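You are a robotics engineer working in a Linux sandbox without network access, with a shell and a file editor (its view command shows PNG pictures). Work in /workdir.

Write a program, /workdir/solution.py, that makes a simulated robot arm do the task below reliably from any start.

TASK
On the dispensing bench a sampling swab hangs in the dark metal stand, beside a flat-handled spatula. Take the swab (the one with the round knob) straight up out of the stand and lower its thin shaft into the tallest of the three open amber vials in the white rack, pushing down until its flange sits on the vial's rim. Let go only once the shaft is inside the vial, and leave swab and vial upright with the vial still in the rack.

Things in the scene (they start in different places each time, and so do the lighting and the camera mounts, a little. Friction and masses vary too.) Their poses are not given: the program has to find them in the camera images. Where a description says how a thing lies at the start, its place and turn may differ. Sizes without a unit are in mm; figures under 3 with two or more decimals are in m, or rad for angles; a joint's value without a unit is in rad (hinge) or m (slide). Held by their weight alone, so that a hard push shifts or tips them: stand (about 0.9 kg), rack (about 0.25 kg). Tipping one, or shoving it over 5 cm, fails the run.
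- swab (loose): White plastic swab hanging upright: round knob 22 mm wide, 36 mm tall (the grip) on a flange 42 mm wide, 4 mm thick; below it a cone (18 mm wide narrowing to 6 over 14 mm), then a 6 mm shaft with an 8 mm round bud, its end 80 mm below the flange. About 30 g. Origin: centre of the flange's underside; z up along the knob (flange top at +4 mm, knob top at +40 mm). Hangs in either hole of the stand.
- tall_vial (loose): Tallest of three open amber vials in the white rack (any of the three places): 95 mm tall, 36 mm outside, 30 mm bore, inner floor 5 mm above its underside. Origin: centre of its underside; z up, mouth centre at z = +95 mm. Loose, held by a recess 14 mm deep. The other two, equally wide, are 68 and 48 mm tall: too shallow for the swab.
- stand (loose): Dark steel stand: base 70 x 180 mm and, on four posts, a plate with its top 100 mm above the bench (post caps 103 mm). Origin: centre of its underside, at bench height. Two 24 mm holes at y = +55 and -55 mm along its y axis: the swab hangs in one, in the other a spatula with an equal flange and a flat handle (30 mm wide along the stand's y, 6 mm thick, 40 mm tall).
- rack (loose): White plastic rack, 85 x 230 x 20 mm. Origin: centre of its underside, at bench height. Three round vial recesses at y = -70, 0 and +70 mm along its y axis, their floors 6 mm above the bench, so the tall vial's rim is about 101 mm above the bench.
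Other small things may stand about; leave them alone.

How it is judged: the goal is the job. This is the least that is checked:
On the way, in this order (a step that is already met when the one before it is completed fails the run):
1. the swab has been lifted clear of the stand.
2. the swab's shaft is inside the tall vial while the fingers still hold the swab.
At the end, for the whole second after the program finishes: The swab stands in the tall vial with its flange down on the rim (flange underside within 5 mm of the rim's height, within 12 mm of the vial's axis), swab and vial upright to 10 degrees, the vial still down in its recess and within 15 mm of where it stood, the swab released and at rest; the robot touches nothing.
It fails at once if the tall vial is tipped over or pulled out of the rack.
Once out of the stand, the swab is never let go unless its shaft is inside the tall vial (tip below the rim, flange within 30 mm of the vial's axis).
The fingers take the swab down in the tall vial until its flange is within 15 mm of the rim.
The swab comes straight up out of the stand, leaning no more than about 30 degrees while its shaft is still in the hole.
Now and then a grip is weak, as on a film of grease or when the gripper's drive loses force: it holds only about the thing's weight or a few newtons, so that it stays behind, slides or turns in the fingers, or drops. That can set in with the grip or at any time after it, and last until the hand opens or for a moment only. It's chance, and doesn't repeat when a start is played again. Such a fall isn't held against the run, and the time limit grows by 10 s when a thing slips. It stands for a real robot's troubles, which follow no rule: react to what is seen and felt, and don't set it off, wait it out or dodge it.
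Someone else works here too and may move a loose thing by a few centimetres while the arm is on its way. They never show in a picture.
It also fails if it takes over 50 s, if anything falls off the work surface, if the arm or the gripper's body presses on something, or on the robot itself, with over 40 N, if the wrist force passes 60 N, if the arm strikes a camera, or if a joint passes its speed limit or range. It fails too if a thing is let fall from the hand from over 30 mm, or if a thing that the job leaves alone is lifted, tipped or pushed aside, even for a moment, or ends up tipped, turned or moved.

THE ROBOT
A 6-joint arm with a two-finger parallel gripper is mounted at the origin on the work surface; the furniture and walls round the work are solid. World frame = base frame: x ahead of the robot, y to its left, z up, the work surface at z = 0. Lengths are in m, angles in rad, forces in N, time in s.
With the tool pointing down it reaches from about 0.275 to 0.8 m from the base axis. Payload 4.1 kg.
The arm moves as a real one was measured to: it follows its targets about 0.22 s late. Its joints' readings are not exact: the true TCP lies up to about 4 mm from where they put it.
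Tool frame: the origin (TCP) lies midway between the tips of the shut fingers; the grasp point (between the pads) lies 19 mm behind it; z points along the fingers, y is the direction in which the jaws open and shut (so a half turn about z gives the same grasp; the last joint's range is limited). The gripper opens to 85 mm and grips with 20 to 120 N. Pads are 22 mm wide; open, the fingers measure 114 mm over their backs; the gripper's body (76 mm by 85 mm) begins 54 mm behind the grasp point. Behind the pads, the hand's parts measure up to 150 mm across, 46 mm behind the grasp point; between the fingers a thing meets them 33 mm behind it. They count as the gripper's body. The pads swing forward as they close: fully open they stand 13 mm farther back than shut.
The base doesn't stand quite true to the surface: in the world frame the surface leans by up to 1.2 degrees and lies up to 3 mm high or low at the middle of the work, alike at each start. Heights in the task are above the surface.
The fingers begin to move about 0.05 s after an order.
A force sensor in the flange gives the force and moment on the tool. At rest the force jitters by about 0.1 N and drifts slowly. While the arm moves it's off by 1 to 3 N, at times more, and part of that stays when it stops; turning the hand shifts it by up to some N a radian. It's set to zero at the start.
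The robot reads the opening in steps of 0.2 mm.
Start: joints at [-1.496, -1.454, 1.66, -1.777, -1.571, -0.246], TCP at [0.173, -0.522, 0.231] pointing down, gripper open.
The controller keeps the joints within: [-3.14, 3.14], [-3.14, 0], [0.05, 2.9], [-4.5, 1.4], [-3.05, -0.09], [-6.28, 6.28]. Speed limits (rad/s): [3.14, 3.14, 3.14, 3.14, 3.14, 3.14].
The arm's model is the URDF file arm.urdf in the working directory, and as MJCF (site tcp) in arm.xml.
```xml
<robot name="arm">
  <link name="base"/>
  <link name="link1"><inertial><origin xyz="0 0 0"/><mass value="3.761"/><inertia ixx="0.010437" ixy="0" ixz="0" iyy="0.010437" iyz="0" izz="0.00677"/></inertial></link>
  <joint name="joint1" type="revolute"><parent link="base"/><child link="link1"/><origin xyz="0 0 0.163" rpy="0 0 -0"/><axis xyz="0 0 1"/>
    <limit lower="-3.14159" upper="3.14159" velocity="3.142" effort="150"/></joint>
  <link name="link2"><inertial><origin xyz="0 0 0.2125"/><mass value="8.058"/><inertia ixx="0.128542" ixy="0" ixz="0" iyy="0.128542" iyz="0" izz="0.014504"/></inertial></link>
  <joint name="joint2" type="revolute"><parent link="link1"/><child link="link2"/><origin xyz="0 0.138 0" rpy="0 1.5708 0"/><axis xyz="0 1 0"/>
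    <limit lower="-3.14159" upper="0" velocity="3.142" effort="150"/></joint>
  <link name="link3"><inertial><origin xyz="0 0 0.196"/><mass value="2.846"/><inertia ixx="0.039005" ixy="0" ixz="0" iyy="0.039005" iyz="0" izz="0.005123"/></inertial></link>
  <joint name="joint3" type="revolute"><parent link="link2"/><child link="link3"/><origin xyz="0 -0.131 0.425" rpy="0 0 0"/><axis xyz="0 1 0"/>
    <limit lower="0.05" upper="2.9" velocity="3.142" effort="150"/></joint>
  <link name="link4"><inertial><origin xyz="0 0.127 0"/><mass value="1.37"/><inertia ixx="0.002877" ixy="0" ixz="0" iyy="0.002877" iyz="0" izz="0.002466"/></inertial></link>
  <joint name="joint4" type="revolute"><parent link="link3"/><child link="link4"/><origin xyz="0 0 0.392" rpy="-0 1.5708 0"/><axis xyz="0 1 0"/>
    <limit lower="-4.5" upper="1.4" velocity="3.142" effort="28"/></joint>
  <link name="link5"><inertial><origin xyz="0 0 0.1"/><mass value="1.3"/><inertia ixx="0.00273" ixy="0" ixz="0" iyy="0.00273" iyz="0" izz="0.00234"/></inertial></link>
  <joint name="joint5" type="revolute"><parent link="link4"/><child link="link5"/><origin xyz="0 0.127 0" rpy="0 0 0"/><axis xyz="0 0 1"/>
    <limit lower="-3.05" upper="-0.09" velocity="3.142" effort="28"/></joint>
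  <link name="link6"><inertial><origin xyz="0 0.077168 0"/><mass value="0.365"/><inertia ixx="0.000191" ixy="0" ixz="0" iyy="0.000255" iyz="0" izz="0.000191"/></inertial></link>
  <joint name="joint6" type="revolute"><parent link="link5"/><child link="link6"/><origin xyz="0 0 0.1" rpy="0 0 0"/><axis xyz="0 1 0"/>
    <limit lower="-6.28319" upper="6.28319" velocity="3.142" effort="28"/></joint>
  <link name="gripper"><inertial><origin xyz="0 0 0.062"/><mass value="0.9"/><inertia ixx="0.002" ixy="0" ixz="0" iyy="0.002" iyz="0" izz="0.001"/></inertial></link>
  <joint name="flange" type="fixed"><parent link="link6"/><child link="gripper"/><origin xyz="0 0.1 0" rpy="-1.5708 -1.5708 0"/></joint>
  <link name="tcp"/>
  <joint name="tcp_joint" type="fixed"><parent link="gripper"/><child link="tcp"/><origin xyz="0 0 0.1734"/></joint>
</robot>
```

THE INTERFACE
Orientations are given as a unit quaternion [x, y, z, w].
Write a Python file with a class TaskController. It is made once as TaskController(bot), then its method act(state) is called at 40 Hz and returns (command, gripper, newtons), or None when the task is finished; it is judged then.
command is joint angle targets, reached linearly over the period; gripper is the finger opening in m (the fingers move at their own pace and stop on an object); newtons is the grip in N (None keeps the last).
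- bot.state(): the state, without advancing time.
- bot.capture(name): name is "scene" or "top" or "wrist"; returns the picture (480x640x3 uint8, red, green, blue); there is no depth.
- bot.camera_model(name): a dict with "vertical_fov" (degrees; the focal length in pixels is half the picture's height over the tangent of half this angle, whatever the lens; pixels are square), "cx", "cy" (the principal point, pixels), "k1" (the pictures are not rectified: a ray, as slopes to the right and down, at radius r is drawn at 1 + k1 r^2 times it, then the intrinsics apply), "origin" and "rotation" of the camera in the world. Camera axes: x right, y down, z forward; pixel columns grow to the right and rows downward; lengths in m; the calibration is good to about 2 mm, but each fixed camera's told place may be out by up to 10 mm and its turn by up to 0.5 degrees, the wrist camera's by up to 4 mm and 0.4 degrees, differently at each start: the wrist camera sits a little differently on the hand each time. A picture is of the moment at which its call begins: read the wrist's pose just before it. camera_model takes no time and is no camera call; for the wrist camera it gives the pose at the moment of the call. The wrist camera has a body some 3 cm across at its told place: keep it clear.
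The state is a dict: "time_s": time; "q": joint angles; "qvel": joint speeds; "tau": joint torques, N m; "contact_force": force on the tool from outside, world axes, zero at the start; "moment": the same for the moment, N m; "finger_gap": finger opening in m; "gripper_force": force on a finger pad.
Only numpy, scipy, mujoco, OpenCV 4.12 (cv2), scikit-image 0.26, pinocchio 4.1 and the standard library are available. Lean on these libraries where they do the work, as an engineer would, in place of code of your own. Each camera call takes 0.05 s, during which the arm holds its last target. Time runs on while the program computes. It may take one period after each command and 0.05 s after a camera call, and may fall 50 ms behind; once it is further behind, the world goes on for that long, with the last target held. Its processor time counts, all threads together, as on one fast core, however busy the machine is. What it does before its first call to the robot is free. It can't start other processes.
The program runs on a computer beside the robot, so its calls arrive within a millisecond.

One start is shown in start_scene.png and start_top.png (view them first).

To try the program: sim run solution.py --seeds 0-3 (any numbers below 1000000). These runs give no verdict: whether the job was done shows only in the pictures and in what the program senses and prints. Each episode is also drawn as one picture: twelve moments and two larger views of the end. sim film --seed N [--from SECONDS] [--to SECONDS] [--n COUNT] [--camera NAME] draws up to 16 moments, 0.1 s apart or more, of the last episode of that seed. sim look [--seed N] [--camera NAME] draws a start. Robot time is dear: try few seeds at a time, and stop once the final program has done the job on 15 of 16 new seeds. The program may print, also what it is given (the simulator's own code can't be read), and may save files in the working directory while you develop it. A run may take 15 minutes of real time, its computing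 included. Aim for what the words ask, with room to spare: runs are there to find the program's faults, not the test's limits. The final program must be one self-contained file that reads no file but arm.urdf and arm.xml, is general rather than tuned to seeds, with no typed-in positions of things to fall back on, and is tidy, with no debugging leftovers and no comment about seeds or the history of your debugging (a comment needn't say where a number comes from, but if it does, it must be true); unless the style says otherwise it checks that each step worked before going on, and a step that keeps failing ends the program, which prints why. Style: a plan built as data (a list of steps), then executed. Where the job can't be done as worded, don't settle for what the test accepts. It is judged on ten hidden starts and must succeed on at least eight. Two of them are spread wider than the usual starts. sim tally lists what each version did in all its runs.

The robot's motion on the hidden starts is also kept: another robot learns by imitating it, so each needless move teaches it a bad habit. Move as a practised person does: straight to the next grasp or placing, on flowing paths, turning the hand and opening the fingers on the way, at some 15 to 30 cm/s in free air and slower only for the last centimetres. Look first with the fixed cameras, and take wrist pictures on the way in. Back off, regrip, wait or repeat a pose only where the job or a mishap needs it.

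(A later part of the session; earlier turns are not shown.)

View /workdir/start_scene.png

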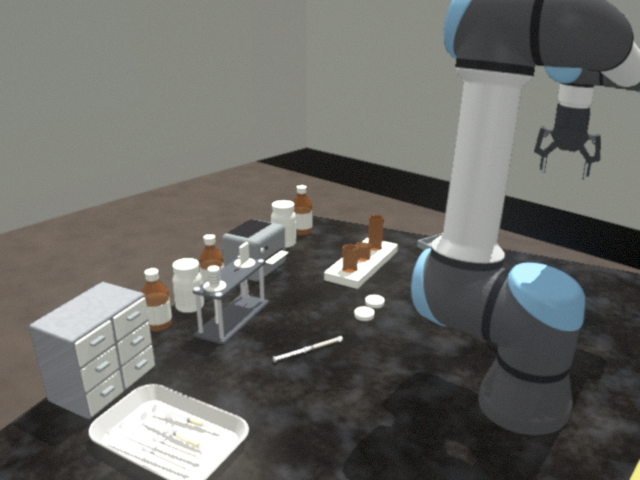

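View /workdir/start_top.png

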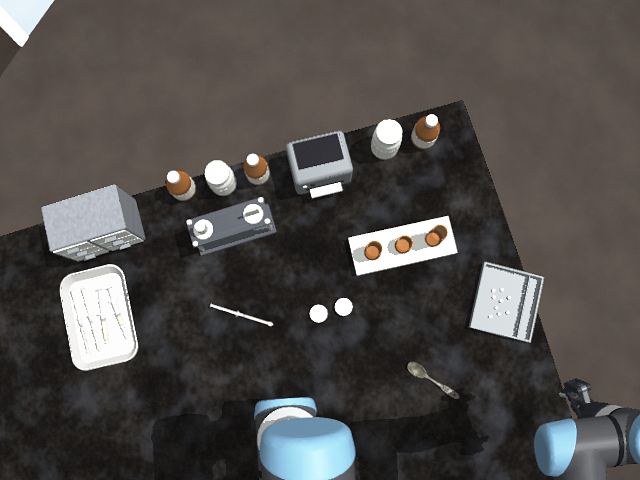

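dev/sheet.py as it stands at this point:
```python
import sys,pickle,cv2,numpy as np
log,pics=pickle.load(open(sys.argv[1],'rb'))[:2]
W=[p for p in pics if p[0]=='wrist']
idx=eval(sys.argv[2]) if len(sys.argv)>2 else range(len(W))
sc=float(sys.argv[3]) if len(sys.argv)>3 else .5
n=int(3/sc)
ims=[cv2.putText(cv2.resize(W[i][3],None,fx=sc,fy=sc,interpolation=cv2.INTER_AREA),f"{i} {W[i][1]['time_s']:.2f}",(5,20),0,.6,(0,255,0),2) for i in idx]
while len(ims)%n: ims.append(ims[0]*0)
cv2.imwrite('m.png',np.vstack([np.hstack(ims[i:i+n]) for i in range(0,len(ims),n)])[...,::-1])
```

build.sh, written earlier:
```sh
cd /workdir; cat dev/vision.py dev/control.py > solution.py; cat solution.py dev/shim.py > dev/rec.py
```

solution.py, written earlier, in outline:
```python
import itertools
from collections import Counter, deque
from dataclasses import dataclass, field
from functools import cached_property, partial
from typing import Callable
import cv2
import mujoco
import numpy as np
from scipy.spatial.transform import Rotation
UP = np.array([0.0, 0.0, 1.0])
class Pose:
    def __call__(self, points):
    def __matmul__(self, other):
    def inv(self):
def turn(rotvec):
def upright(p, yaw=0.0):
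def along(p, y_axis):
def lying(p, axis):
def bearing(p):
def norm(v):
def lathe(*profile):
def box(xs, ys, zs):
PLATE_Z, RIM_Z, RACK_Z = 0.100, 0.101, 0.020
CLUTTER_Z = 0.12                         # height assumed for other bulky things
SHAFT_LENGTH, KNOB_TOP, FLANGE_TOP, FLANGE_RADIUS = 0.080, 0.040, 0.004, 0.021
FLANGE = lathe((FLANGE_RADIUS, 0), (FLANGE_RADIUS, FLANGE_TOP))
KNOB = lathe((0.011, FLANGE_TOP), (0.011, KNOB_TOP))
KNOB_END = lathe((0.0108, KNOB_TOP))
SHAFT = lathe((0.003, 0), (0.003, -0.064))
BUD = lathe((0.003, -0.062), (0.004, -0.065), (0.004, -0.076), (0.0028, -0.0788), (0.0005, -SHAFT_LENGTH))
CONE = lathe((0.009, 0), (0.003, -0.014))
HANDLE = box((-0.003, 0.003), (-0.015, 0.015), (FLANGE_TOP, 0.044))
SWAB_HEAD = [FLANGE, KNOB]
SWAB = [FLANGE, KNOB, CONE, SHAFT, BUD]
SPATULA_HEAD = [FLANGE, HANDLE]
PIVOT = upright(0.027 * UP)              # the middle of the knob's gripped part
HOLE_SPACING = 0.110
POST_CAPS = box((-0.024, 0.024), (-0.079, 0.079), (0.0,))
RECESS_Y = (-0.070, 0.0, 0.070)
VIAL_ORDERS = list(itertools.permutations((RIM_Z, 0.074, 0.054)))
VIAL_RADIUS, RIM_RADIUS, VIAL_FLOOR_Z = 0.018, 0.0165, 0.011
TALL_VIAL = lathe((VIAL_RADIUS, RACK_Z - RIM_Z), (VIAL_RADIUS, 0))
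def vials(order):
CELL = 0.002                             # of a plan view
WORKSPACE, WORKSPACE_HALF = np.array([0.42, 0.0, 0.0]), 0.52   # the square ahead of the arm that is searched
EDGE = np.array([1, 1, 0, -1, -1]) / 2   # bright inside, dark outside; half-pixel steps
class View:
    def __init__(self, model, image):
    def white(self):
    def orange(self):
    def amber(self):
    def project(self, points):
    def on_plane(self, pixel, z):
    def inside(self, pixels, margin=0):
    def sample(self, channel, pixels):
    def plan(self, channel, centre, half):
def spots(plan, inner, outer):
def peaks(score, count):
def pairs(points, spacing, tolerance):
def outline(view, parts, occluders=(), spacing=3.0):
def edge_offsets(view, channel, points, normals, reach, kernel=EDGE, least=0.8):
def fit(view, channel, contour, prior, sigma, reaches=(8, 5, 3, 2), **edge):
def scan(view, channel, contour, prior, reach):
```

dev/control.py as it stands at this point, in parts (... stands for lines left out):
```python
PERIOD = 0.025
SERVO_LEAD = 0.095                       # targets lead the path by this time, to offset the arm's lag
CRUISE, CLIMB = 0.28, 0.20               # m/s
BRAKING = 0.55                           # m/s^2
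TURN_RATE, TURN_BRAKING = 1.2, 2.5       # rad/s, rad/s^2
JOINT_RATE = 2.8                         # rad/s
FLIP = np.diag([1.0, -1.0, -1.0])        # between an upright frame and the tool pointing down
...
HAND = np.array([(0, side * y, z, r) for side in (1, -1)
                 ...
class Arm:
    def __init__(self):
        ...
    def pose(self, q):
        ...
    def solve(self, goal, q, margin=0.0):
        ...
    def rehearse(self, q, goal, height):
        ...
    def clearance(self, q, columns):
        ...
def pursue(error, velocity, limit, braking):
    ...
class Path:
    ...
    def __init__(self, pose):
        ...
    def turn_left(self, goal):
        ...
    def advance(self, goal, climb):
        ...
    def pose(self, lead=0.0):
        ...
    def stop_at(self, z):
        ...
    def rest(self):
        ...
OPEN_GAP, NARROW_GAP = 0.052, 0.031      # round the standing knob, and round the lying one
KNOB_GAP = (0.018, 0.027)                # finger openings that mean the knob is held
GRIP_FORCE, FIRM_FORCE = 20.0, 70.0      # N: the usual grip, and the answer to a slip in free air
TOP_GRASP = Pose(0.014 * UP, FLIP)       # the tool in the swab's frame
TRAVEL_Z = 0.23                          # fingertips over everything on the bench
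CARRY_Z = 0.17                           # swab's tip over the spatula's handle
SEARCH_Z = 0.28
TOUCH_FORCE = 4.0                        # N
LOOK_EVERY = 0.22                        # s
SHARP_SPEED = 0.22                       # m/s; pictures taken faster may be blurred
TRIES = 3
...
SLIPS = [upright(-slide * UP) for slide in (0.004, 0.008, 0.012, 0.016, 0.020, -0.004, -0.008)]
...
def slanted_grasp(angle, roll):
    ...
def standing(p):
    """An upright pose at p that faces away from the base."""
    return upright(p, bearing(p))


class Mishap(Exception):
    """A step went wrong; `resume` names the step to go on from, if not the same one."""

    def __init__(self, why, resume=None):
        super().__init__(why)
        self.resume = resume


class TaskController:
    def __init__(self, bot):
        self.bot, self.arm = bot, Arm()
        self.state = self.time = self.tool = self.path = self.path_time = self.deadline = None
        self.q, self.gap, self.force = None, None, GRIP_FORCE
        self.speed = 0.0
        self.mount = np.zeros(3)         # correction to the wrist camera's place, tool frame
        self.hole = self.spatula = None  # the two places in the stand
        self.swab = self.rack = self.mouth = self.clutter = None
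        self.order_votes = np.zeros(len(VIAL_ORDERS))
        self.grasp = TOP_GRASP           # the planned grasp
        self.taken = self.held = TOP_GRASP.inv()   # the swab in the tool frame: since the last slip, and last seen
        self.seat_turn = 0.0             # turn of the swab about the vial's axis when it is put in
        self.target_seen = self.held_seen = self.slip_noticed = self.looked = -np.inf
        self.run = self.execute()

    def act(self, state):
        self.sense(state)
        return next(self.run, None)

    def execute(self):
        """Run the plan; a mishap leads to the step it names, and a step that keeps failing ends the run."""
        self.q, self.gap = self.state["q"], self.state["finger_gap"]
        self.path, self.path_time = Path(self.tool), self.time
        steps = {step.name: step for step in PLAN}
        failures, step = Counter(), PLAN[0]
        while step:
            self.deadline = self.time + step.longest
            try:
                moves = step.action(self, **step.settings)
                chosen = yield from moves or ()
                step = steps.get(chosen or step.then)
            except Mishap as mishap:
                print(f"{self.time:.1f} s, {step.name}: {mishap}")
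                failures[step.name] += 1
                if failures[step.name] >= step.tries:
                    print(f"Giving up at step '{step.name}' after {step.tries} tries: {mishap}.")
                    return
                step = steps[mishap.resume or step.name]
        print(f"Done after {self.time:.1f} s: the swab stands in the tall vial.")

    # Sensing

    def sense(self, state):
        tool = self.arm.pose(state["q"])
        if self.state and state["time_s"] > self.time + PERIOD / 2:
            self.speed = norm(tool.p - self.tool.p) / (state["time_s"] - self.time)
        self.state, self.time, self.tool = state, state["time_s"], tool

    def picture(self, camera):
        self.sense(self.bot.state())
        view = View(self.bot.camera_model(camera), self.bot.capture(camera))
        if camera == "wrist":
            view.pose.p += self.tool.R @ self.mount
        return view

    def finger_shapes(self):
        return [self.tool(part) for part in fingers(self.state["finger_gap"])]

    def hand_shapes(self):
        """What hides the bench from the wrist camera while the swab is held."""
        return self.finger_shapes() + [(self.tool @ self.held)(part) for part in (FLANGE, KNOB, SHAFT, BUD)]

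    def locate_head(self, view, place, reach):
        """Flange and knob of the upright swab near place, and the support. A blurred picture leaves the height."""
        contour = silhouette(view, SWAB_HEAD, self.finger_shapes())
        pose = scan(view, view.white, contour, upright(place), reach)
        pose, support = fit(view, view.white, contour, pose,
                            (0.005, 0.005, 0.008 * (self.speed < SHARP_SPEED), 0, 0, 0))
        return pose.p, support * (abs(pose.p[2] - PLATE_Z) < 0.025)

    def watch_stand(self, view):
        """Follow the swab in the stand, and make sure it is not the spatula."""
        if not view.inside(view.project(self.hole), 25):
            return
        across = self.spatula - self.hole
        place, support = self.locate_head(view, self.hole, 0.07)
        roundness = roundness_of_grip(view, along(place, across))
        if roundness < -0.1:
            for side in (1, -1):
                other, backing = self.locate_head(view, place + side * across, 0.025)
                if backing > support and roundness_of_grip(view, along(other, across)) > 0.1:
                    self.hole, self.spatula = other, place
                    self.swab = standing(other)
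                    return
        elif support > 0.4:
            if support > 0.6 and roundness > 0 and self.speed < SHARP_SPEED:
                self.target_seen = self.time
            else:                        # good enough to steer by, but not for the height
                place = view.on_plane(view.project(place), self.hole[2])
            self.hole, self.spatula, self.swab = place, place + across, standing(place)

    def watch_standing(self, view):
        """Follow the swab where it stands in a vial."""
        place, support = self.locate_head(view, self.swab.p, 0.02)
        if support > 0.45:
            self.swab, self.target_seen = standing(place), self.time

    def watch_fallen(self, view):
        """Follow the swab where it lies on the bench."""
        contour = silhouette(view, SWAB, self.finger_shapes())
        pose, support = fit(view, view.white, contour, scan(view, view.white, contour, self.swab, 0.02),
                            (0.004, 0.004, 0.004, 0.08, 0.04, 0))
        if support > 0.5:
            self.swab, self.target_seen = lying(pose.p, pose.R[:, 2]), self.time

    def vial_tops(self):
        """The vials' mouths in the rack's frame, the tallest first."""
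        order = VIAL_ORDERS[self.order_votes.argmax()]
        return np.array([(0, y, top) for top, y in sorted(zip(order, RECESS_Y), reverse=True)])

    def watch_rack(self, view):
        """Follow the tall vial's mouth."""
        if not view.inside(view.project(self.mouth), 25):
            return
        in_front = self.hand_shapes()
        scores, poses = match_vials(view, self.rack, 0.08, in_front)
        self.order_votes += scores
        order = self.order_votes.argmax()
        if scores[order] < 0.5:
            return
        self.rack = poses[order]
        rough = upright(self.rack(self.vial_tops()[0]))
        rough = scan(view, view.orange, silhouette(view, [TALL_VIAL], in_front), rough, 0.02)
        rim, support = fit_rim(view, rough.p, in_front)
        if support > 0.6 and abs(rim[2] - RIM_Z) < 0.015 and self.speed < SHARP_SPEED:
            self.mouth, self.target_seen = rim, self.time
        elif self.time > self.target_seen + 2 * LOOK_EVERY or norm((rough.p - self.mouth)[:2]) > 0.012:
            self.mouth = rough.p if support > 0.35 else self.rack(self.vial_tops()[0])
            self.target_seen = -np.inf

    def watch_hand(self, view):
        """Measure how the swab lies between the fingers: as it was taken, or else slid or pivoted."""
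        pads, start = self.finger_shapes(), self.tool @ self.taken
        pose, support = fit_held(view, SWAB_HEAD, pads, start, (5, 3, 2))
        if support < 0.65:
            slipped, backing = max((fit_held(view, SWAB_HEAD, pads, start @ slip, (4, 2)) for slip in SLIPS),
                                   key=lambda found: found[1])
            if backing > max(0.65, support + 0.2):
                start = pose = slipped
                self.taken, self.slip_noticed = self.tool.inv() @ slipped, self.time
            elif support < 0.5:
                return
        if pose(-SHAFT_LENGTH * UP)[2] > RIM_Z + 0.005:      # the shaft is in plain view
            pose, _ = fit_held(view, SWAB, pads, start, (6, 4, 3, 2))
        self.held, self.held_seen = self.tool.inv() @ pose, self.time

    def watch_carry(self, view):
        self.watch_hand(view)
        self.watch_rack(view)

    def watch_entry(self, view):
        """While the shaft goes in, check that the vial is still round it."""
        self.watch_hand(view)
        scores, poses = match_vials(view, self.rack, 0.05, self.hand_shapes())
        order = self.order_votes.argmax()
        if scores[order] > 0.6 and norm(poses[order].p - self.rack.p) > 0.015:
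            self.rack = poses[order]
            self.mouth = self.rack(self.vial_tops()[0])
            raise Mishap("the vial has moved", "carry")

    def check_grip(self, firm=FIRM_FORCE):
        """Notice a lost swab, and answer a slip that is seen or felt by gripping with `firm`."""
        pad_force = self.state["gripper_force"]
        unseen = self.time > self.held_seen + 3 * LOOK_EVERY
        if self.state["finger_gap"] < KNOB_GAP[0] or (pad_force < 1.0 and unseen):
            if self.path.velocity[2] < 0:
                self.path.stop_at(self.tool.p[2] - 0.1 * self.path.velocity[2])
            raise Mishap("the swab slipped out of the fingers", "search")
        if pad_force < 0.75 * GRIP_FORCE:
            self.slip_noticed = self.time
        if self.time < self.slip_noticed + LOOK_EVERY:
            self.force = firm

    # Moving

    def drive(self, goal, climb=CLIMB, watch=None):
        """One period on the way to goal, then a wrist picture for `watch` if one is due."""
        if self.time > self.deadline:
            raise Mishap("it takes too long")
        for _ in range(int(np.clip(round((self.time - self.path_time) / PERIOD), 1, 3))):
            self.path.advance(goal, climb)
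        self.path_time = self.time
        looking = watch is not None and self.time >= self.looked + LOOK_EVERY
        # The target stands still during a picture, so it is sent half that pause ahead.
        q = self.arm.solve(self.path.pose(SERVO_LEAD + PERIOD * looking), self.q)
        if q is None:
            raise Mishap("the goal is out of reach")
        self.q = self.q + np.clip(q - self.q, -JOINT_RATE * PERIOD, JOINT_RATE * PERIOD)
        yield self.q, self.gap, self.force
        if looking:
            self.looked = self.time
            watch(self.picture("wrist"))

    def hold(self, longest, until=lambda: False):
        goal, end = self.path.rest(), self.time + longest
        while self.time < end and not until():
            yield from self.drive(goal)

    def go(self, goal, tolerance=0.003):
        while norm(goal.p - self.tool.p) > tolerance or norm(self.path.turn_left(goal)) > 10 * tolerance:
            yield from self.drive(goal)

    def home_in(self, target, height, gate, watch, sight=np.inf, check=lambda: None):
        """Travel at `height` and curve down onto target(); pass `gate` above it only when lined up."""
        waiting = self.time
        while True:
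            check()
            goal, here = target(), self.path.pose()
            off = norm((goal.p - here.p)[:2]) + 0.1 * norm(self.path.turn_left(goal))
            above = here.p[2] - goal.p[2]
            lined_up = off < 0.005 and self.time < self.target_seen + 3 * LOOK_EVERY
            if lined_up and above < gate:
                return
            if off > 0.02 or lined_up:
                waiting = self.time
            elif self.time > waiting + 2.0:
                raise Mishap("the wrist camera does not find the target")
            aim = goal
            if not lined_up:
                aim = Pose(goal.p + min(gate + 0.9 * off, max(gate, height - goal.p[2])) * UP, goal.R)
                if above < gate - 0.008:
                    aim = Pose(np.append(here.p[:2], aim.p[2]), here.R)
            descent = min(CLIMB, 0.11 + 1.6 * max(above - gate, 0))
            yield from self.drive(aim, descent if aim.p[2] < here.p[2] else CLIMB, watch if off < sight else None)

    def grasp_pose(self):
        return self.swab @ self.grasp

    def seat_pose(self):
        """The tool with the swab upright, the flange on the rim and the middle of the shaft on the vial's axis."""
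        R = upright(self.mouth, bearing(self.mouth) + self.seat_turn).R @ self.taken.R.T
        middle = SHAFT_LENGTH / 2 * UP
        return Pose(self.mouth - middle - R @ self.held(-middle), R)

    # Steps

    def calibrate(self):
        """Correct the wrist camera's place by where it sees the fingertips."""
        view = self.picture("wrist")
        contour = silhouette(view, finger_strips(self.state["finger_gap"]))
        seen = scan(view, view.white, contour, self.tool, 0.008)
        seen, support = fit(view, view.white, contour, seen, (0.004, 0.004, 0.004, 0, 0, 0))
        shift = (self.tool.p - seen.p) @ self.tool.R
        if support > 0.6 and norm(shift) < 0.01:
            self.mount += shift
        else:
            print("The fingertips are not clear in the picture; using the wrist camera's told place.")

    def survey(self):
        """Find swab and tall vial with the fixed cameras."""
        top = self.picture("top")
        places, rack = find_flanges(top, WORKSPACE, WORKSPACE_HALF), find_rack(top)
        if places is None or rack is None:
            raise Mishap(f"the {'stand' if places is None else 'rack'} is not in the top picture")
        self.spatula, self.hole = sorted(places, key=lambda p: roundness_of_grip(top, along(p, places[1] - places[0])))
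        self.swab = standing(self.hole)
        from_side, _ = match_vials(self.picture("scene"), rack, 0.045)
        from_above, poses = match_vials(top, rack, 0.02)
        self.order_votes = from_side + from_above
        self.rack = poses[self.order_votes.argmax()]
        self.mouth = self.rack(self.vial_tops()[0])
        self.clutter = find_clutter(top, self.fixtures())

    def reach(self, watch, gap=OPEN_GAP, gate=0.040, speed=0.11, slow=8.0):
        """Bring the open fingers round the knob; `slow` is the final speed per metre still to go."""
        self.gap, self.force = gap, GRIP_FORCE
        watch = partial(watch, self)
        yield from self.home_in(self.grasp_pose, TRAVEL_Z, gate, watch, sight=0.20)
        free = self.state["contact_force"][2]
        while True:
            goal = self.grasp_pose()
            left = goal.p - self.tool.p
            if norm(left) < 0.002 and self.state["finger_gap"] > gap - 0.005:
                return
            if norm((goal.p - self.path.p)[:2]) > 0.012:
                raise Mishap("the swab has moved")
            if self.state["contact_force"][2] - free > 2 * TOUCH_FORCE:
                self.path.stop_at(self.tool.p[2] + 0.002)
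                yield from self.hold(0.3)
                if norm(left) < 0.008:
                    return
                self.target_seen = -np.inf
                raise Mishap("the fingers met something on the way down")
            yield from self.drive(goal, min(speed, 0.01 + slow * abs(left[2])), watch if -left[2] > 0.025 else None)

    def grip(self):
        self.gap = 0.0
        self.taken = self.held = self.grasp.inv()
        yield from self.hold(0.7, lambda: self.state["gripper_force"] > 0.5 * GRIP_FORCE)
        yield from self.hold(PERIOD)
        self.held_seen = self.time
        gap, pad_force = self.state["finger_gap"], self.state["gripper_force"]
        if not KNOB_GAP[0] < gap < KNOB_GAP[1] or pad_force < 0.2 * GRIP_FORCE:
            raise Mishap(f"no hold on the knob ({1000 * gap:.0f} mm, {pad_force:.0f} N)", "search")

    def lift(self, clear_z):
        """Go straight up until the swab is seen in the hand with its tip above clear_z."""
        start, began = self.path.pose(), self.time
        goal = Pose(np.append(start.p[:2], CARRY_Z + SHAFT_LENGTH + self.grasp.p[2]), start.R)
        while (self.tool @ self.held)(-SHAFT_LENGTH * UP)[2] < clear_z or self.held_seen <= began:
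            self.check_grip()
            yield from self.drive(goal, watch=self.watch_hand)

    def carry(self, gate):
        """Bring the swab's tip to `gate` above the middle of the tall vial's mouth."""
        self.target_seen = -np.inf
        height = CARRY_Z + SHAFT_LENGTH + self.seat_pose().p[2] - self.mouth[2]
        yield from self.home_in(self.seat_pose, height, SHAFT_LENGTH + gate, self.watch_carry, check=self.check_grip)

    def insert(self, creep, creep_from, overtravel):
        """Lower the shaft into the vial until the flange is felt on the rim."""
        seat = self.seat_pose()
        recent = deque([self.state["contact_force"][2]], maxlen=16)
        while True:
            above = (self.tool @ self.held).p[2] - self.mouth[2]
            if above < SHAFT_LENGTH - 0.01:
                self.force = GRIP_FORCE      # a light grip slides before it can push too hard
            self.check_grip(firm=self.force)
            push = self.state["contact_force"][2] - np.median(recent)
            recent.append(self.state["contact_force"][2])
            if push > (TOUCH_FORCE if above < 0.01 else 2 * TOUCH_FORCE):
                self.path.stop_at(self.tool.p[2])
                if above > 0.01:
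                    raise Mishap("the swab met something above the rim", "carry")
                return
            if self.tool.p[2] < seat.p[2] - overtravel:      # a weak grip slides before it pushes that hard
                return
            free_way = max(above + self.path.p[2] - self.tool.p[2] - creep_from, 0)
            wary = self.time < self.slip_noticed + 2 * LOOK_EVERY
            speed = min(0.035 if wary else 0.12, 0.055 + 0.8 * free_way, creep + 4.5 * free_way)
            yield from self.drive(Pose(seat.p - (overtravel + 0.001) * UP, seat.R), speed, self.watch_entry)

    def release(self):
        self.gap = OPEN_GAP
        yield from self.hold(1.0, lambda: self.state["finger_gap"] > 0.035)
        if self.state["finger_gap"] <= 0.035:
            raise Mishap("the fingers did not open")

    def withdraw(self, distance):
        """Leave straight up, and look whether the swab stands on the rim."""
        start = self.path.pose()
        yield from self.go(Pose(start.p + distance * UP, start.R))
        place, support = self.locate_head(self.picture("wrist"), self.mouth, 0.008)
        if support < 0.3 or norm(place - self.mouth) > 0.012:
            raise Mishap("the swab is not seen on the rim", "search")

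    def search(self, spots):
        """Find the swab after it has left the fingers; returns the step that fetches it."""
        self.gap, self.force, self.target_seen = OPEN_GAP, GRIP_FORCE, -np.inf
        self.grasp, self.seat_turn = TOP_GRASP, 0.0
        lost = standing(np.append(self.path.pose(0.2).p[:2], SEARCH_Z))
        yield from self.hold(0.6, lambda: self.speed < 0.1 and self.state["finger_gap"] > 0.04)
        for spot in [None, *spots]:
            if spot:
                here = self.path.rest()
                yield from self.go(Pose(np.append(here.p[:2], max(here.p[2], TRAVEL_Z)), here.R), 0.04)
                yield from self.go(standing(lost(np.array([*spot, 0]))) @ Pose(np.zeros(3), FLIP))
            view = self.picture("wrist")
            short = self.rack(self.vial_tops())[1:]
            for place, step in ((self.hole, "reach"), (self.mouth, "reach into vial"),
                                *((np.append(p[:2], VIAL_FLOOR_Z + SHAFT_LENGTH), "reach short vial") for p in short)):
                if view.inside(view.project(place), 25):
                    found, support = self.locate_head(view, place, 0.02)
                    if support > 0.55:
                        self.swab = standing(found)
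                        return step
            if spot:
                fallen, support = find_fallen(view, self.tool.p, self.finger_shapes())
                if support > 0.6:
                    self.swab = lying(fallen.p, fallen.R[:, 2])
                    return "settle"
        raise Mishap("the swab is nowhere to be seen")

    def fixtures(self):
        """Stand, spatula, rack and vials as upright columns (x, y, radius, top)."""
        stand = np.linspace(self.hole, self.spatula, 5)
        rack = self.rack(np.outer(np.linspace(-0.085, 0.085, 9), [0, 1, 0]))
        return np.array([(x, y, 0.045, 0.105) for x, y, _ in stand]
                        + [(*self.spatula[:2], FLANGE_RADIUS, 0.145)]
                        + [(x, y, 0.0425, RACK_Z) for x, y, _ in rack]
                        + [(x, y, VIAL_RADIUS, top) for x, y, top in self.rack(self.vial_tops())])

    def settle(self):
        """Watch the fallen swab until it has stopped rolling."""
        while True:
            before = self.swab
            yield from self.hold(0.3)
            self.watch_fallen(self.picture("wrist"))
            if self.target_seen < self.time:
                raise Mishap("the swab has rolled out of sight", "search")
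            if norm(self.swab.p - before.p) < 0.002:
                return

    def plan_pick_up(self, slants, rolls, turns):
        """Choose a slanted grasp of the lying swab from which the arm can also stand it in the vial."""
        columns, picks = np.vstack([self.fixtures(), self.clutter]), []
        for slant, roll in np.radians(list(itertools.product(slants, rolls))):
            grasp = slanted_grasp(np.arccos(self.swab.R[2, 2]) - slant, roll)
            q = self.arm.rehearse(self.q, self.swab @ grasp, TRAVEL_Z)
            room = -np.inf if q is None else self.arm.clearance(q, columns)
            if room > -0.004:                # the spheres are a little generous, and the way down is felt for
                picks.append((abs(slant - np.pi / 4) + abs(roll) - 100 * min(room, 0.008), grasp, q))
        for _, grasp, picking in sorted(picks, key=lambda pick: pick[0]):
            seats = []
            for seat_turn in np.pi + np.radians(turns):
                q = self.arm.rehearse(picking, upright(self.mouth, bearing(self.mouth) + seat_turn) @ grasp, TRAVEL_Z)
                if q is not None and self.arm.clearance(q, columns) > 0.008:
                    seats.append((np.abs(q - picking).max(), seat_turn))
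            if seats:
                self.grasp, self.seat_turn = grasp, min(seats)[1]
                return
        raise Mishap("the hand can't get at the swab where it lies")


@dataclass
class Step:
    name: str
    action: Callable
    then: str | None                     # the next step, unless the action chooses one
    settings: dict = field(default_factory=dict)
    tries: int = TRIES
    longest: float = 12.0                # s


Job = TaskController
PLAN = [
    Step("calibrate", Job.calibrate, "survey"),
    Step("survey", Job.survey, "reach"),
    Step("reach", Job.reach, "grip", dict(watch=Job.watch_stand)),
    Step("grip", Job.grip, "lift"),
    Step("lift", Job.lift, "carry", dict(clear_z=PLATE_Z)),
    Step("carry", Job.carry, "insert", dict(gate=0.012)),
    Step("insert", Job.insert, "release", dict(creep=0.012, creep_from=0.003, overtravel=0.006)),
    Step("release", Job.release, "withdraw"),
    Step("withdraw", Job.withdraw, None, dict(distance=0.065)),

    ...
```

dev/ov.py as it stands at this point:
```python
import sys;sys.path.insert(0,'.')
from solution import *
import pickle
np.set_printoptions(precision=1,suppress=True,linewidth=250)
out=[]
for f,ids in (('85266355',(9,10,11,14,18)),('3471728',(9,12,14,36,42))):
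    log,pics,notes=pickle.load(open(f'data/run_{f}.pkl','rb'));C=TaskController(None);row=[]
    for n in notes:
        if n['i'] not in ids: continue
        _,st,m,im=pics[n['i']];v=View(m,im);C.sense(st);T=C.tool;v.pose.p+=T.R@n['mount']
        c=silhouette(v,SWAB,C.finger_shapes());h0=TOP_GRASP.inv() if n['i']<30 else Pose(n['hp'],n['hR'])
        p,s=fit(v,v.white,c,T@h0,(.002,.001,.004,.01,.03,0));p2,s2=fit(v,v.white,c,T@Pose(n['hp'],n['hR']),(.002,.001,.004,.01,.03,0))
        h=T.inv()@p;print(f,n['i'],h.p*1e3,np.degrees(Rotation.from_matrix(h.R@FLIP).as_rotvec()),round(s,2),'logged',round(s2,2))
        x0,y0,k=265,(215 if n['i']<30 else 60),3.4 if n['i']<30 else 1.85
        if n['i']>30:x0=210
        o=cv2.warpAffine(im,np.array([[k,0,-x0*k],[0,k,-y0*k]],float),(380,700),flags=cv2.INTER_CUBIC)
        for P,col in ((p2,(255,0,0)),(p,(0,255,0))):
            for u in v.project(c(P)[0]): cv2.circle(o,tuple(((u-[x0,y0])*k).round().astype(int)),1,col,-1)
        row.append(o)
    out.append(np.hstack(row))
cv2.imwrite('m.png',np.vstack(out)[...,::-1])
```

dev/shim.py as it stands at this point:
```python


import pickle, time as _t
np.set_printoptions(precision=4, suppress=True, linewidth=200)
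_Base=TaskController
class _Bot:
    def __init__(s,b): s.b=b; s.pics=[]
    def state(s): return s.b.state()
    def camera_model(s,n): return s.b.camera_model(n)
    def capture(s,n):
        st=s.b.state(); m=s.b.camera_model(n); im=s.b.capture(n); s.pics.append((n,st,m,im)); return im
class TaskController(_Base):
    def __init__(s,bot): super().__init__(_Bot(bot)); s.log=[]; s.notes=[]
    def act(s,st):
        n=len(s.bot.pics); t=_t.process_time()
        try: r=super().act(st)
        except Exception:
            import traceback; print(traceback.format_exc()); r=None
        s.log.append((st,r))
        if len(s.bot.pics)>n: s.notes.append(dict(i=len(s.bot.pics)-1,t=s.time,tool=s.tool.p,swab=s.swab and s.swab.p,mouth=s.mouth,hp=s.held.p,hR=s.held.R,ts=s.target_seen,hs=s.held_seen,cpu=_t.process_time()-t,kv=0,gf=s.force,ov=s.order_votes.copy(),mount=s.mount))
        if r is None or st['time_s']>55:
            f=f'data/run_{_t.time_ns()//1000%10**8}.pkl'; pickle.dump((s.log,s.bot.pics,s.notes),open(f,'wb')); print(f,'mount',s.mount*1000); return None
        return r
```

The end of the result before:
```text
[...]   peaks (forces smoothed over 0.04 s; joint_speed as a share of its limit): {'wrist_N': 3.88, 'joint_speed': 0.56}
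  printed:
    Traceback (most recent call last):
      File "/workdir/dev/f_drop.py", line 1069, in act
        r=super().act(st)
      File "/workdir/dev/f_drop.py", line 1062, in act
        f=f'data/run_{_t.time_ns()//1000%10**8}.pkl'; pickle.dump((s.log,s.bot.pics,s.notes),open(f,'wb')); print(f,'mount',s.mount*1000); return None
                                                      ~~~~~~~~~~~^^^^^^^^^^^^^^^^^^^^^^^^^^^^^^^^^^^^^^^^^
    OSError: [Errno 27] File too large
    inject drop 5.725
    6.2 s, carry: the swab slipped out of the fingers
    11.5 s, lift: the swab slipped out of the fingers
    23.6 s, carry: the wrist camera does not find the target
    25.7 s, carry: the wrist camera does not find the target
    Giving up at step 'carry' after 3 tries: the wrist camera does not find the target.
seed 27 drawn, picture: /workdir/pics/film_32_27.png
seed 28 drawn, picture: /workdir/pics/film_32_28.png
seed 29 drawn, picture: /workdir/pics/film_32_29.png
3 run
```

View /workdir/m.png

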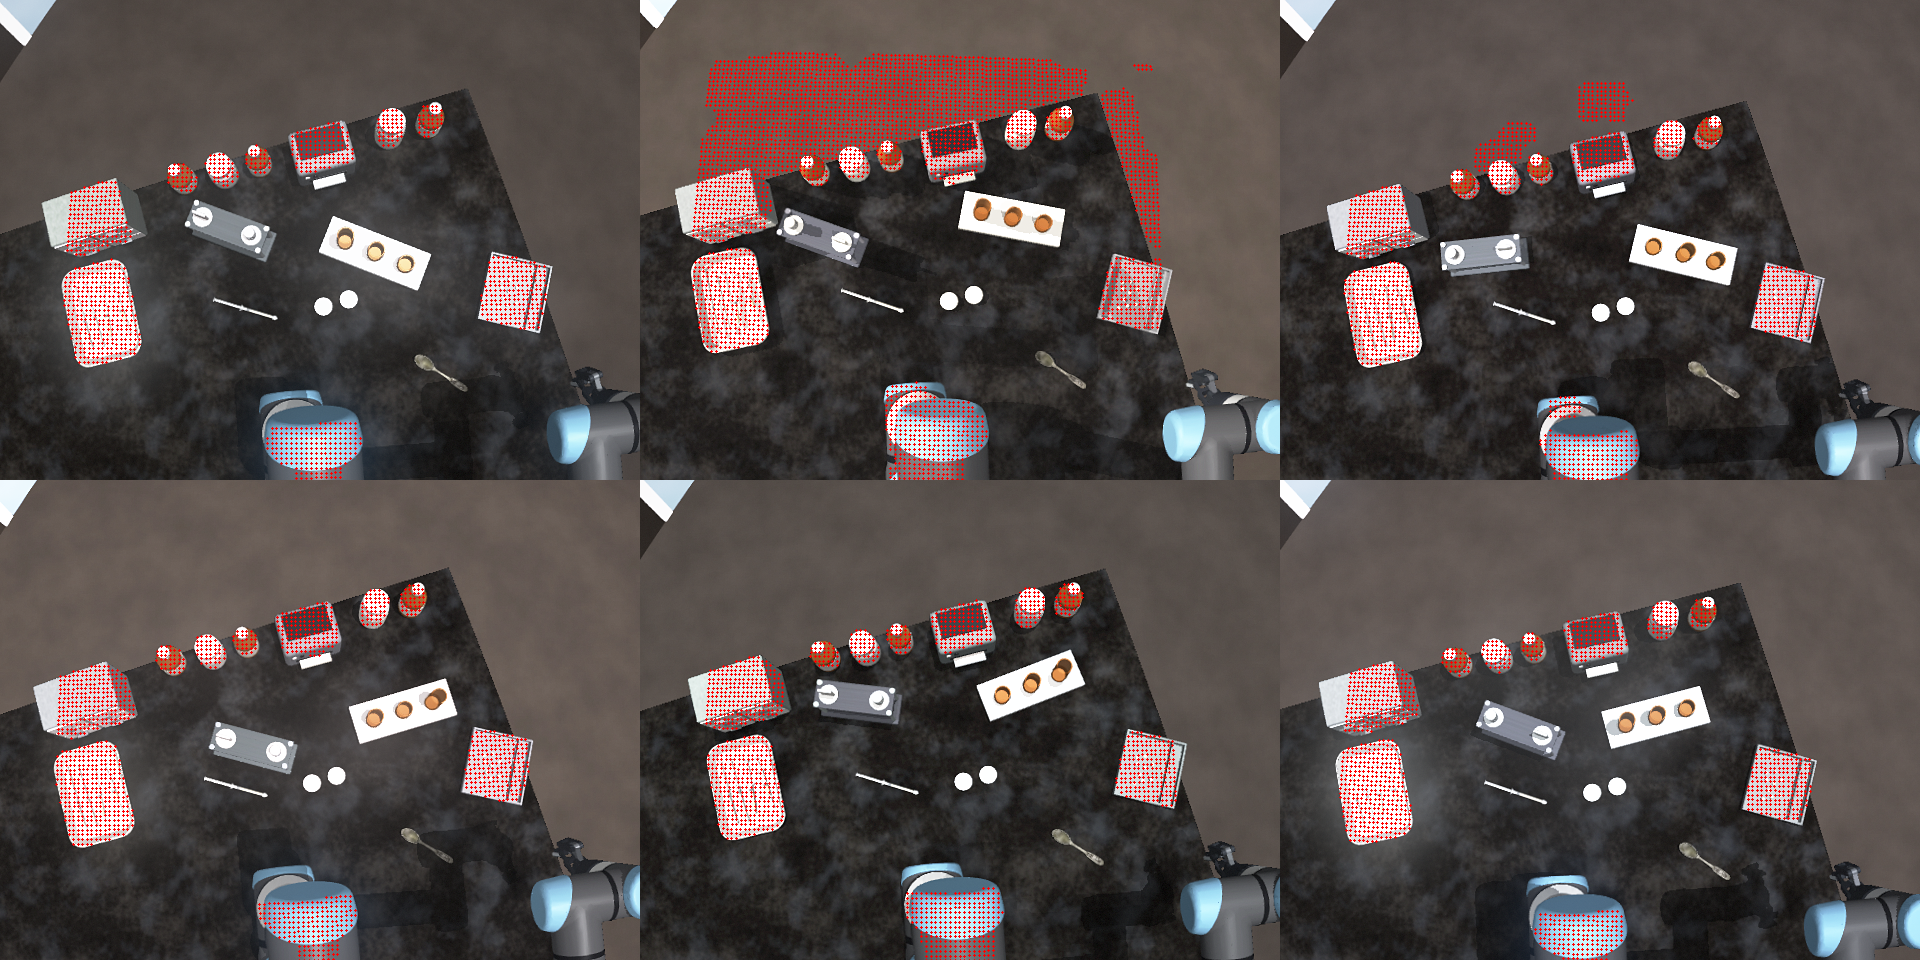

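```bash
cd /workdir; rm -f $(find data -name 'run*' -newer data/run_21619420.pkl -size +60M ! -name 'run_84394879.pkl'); ls -la data | tail -30 | awk '{print $5,$9}' | tr '\n' ' '; python3 dev/rep.py data/run_84394879.pkl | sed -n '36,54p'; python3 dev/sheet.py data/run_84394879.pkl "range(40,58,2)" .6; cp m.png m2.png;python3 dev/sheet.py data/run_21619420.pkl "[len(W)-1]" 1; python3 -c "
import cv2,numpy as np;a=cv2.imread('m2.png');cv2.imwrite('m.png',np.vstack([cv2.imread('m.png')[:,:a.shape[1]],a]))"; sim film --seed 29 --from 9.5 --to 12.5 --n 12 --camera wrist
```

View /workdir/m.png

```text
19526279 drop_a.pkl 18611143 drop_b.pkl 32463164 hover_67239.pkl 32463164 hover_88146.pkl 24129812 run_11274305.pkl 25050295 run_16540330.pkl 19502938 run_21619420.pkl 48237009 run_2708299.pkl 45473671 run_30147060.pkl 25073489 run_3167654.pkl 33504954 run_33534699.pkl 50107242 run_3471728.pkl 29701177 run_40561869.pkl 33371359 run_60685645.pkl 32497484 run_66472483.pkl 25975440 run_70739733.pkl 24141782 run_70934140.pkl 26913690 run_73267219.pkl 20420754 run_74717397.pkl 28761926 run_7497781.pkl 26914668 run_77571184.pkl 20410145 run_80880230.pkl 60284674 run_84394879.pkl 24128095 run_85266355.pkl 29684299 run_95772922.pkl 25992555 run_97059442.pkl 2766133 snap_0_87219.pkl 2766133 snap_1_4355.pkl 2766133 snap_2_52346.pkl 2766133 snap_3_92525.pkl 37 12.59 [ 717.1 -297.5  128.2] swab [ 729.8 -309.5   27. ] mouth [ 512.6 -323.   101. ] - held [15.4  0.1 10.3] [ -7.9  61.6 -13.6] H 64ms kv0.0 5
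38 12.84 [ 717.2 -297.5  178.2] swab [ 729.8 -309.5   27. ] mouth [ 512.6 -323.   101. ] - held [15.8  0.1  9.8] [ -8.   61.5 -13.6] H 99ms kv0.0 5
39 13.09 [ 709.2 -298.6  227.2] swab [ 729.8 -309.5   27. ] mouth [ 512.6 -323.   101. ] - held [15.7  0.1  9.8] [ -8.   61.5 -13.6] H 141ms kv0.0 5
40 13.34 [ 661.3 -305.4  260.6] swab [ 729.8 -309.5   27. ] mouth [ 512.6 -323.   101. ] - held [15.5  0.1 10.2] [ -7.9  61.6 -13.6] H 56ms kv0.0 5
41 13.59 [ 592.8 -313.4  268.3] swab [ 729.8 -309.5   27. ] mouth [ 513.7 -322.1  101. ] - held [15.6  0.1  9.8] [ -8.   61.4 -13.6] H 194ms kv0.0 5
42 13.84 [ 540.5 -318.5  267.8] swab [ 729.8 -309.5   27. ] mouth [ 521.1 -324.3  101. ] - held [15.4  0.2 10.4] [ -8.   61.7 -13.6] H 191ms kv0.0 5
43 14.09 [ 520.7 -321.6  267.6] swab [ 729.8 -309.5   27. ] mouth [ 512.9 -322.2  101.9] T held [15.5  0.1  9.8] [ -8.   61.6 -13.6] H 112ms kv0.0 5
44 14.34 [ 517.1 -321.7  267.3] swab [ 729.8 -309.5   27. ] mouth [ 513.2 -322.2  103.6] T held [15.5 -0.1 10.2] [ -8.2  61.7 -13.5] H 129ms kv0.0 5
45 14.59 [ 513.2 -320.9  267.5] swab [ 729.8 -309.5   27. ] mouth [ 513.7 -322.1  105. ] T held [15.4  0.  10.4] [ -8.1  61.8 -13.5] H 113ms kv0.0 5
46 14.84 [ 513.5 -320.8  267.7] swab [ 729.8 -309.5   27. ] mouth [ 514.8 -321.1  107.5] T held [15.4  0.1 10.3] [ -8.1  61.9 -13.5] H 137ms kv0.0 5
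47 15.09 [ 514.9 -320.4  263.1] swab [ 729.8 -309.5   27. ] mouth [ 514.8 -321.1  107.5] - held [15.6  0.  10. ] [ -8.1  61.4 -13.5] H 137ms kv0.0 5
48 15.34 [ 515.9 -320.   241.7] swab [ 729.8 -309.5   27. ] mouth [ 514.8 -321.1  107.5] - held [15.  -0.1 10.8] [ -8.1  61.5 -13.5] H 258ms kv0.0 5
49 15.59 [ 515.9 -319.   223. ] swab [ 729.8 -309.5   27. ] mouth [ 514.8 -321.1  107.5] - held [15.  -0.2 10.8] [ -8.2  61.5 -13.5] H 241ms kv0.0 5
50 15.84 [ 515.7 -318.6  215. ] swab [ 729.8 -309.5   27. ] mouth [ 514.8 -321.1  107.5] - held [15.4 -0.3 10.2] [ -8.3  61.7 -13.4] H 185ms kv0.0 5
51 16.09 [ 515.6 -319.2  217.9] swab [ 729.8 -309.5   27. ] mouth [ 514.8 -321.1  107.5] - held [15.  -0.2 10.7] [ -8.2  61.4 -13.4] H 244ms kv0.0 5
52 16.34 [ 515.6 -318.9  217.9] swab [ 729.8 -309.5   27. ] mouth [ 514.8 -321.1  107.5] - held [15.  -0.3 10.7] [ -8.2  61.4 -13.4] H 244ms kv0.0 5
53 16.59 [ 515.7 -318.7  217.8] swab [ 729.8 -309.5   27. ] mouth [ 514.8 -321.1  107.5] - held [15.  -0.2 10.7] [ -8.2  61.4 -13.5] H 238ms kv0.0 5
54 16.84 [ 515.7 -318.7  217.8] swab [ 729.8 -309.5   27. ] mouth [ 514.8 -321.1  107.5] - held [15.  -0.2 10.7] [ -8.2  61.4 -13.5] H 306ms kv0.0 5
55 17.09 [ 515.7 -318.6  217.8] swab [ 729.8 -309.5   27. ] mouth [ 514.8 -321.1  107.5] - held [15.  -0.2 10.7] [ -8.2  61.4 -13.5] H 291ms kv0.0 5
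picture: /workdir/pics/part_1_29.png
```

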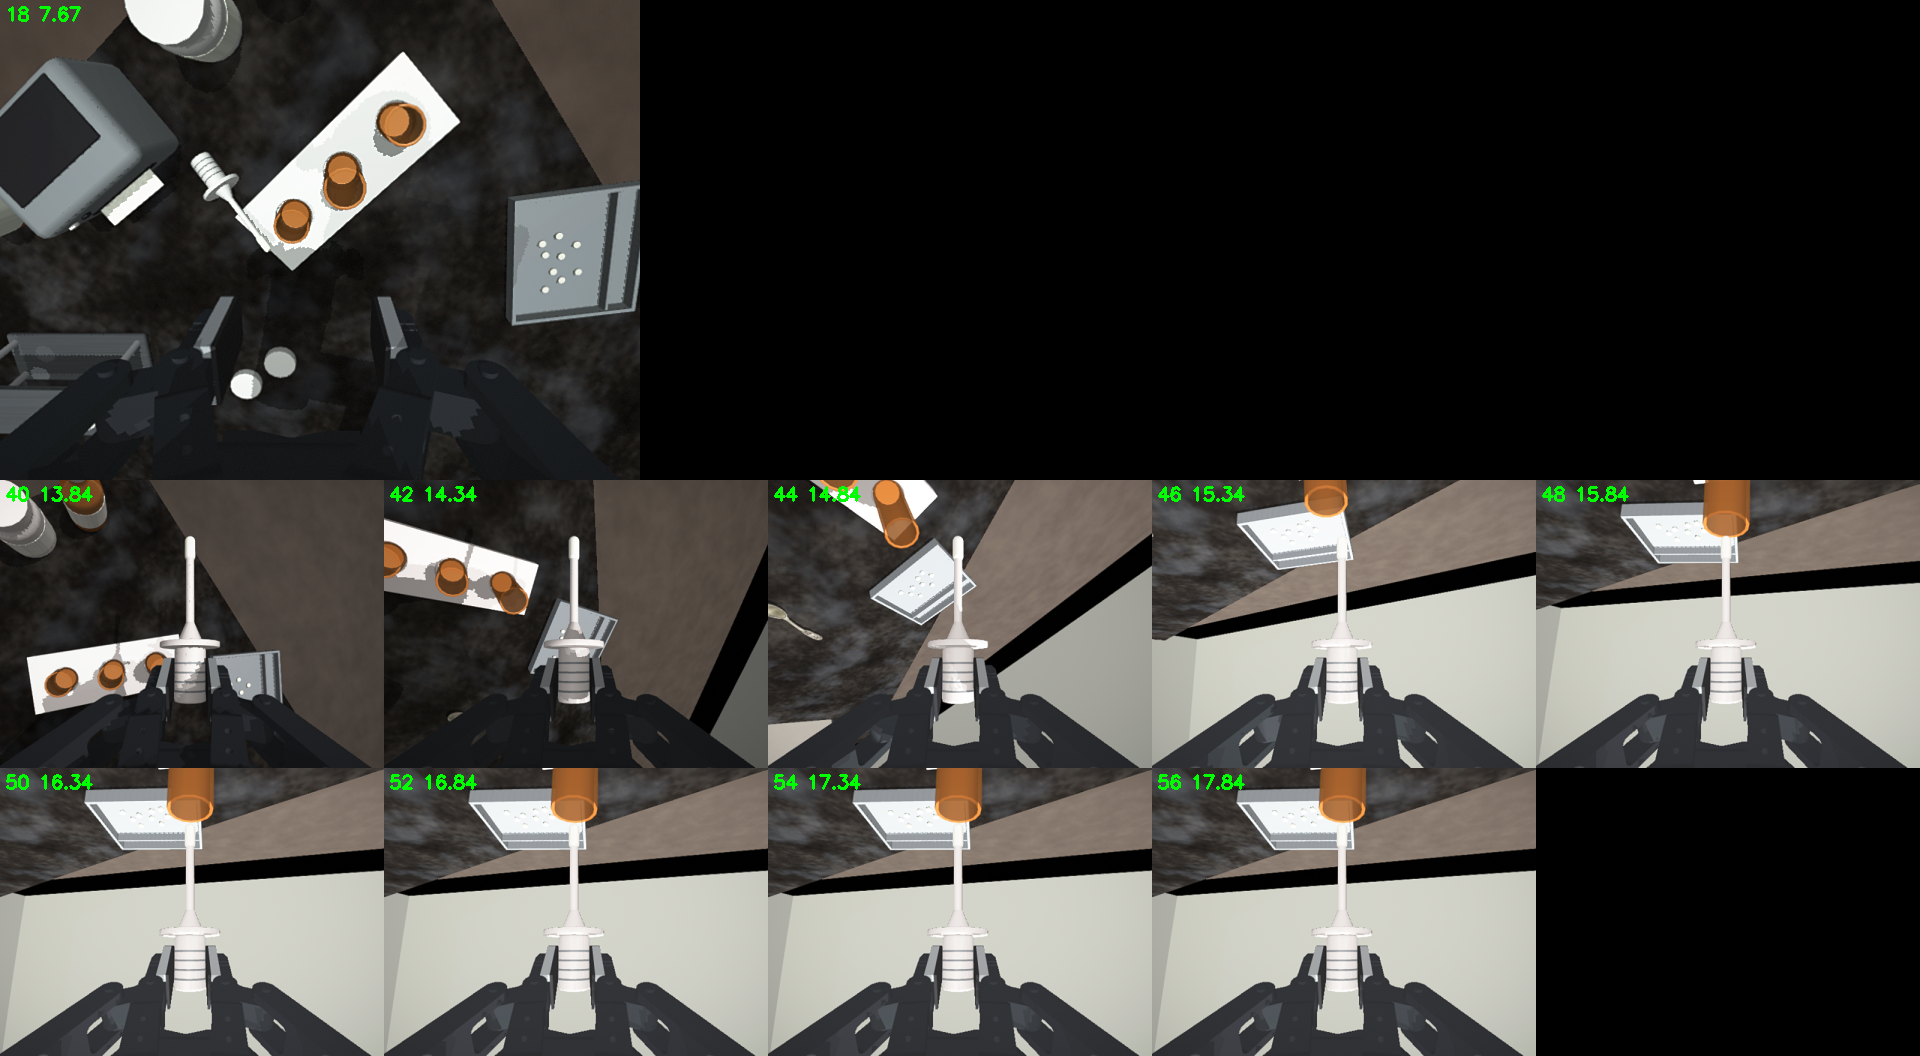

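View /workdir/pics/part_1_29.png

```bash
cd /workdir; python3 - <<'E'
s=open('dev/control.py').read()
a=s.index("        self.order_votes += scores\n");b=s.index("    def watch_hand")
s=s[:a]+'''        matched = scores.max() > 0.55    # a slanted hand may see the tall vial only
        near = self.mouth
        if matched:
            self.order_votes += scores
            self.rack = poses[self.order_votes.argmax()]
            near = self.rack(self.vial_tops()[0])
        rough = scan(view, view.orange, silhouette(view, [TALL_VIAL], in_front), upright(near), 0.02).p
        rim, support = fit_rim(view, rough, in_front)
        if support > 0.6 and abs(rim[2] - RIM_Z) < 0.015 and self.speed < SHARP_SPEED:
            self.mouth, self.target_seen = rim, self.time
        elif matched and (self.time > self.target_seen + 2 * LOOK_EVERY or norm((rough - self.mouth)[:2]) > 0.012):
            self.mouth, self.target_seen = rough if support > 0.35 else near, -np.inf

'''+s[b:]
s=s.replace("overtravel=0.006","overtravel=0.008")
open('dev/control.py','w').write(s)
E
sed -i 's/pickle.dump((s.log,s.bot.pics,s.notes)/pickle.dump((s.log,s.bot.pics[:66],s.notes)/' dev/shim.py; sh dev/build.sh 0.45; cat > dev/t8.py <<'E'
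import sys;sys.path.insert(0,'.')
from solution import *
import pickle
np.set_printoptions(precision=1,suppress=True,linewidth=250)
exec(open('dev/t7.py').read().split("o=[]")[0])
for f,lo in (('84394879',41),('3471728',42),('2708299',38),('30147060',37)):
    log,pics,notes=pickle.load(open(f'data/run_{f}.pkl','rb'));C=TaskController(B(pics));C.survey();print(f)
    for n in notes:
        if lo<=n['i']<lo+11 and n['i']<len(pics):
            _,st,m,im=pics[n['i']];v=View(m,im);C.sense(st);C.speed=0;v.pose.p+=C.tool.R@n['mount'];C.held=Pose(n['hp'],n['hR']);C.watch_rack(v);print(' ',C.tool.p*1e3,C.mouth*1e3,C.target_seen==C.time)
    A=Arm();print('  lowest swab z',min((A.pose(s['q'])@C.held).p[2] for s,r in log[-120:]))
E
python3 dev/t8.py
```

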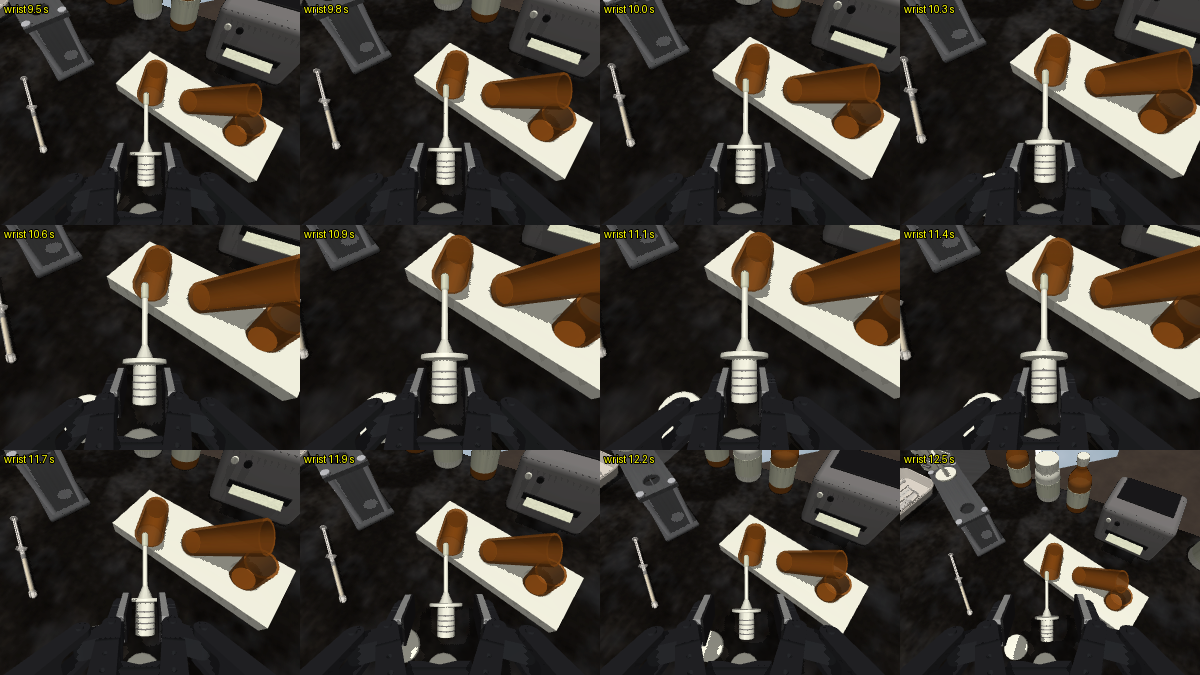

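```text
84394879
  [ 592.8 -313.4  268.3] [ 513.3 -320.5  102.1] True
  [ 540.5 -318.5  267.8] [ 513.3 -320.5  102.1] False
  [ 520.7 -321.6  267.6] [ 512.9 -322.2  101.9] True
  [ 517.1 -321.7  267.3] [ 513.2 -322.2  103.6] True
  [ 513.2 -320.9  267.5] [ 513.7 -322.1  105.1] True
  [ 513.5 -320.8  267.7] [ 514.9 -321.   107.6] True
  [ 514.9 -320.4  263.1] [ 515.8 -319.5  109.3] True
  [ 515.9 -320.   241.7] [ 515.3 -320.2  107.5] True
  [ 515.9 -319.   223. ] [ 515.3 -320.1  107.4] True
  [ 515.7 -318.6  215. ] [ 515.4 -319.8  107.7] True
  [ 515.6 -319.2  217.9] [ 515.4 -320.   107.6] True
  lowest swab z 0.19607610147576318
3471728
  [ 512.1 -251.6  265.5] [ 577.  -296.2  101.3] True
  [ 557.9 -280.6  266. ] [ 576.5 -295.4  102.1] True
  [ 579.1 -293.4  266.6] [ 577.  -295.   101.7] True
  [ 580.3 -293.7  266.9] [ 577.2 -294.4  102.6] True
  [ 580.7 -292.8  262.7] [ 576.8 -293.8  103.8] True
  [ 579.9 -292.1  241.4] [ 576.3 -293.   104.4] True
  [ 579.3 -292.3  221.5] [ 576.6 -292.2  104. ] True
  [ 579.2 -292.6  194. ] [ 577.2 -291.5  103.7] True
  [ 579.2 -292.5  164.2] [ 578.8 -290.5  103.3] True
  [ 579.1 -292.4  136.8] [ 578.8 -290.5  103.3] False
  [ 579.1 -292.3  126.2] [ 581.9 -290.5  101. ] False
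  lowest swab z 0.104332243371868
2708299
  [ 541.4 -325.7  266.5] [ 529.8 -332.9  101. ] False
  [ 552.1 -331.3  266.9] [ 546.1 -329.3   99.1] True
  [ 552.3 -330.3  267. ] [ 547.5 -328.8   98.7] True
  [ 553.  -329.4  267.2] [ 547.5 -328.8   98.7] False
  [ 553.9 -329.8  265.9] [ 548.7 -328.8  101. ] False
  [ 554.9 -330.8  249.7] [ 544.1 -329.8  107.5] True
  [ 551.9 -331.3  232.7] [ 544.1 -330.4  106.5] True
  [ 549.1 -331.4  212.2] [ 544.1 -330.4  106.5] False
  [ 548.7 -331.2  184.4] [ 555.4 -331.9  101. ] False
  [ 548.6 -331.   161.4] [ 561.8 -332.2  101. ] False
  [ 548.5 -331.   142.7] [ 550.3 -330.5  101. ] False
  lowest swab z 0.10518885930802008
30147060
  [580.4 -87.3 266. ] [ 576.6 -113.8  101. ] False
  [ 575.8 -111.7  266. ] [ 574.7 -113.5   98.5] True
  [ 574.1 -114.8  266. ] [ 574.2 -112.8   98.6] True
  [ 572.9 -113.3  264.8] [ 573.6 -112.4   99.3] True
  [ 572.6 -112.7  245.5] [ 573.2 -110.8   98.8] True
  [ 573.  -112.7  224.3] [ 573.  -109.8   99.1] True
  [ 573.5 -113.   198.7] [ 573.  -109.    99.5] True
  [ 573.5 -112.9  172.3] [ 572.9 -107.5   99.5] True
  [ 573.5 -112.9  150.3] [ 572.7 -103.6   99.1] True
  [ 573.5 -112.8  132.3] [ 572.7 -103.6   99.1] False
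  [ 573.4 -112.8  122.3] [571.9 -89.6 100.2] True
  lowest swab z 0.10127391399075603
```

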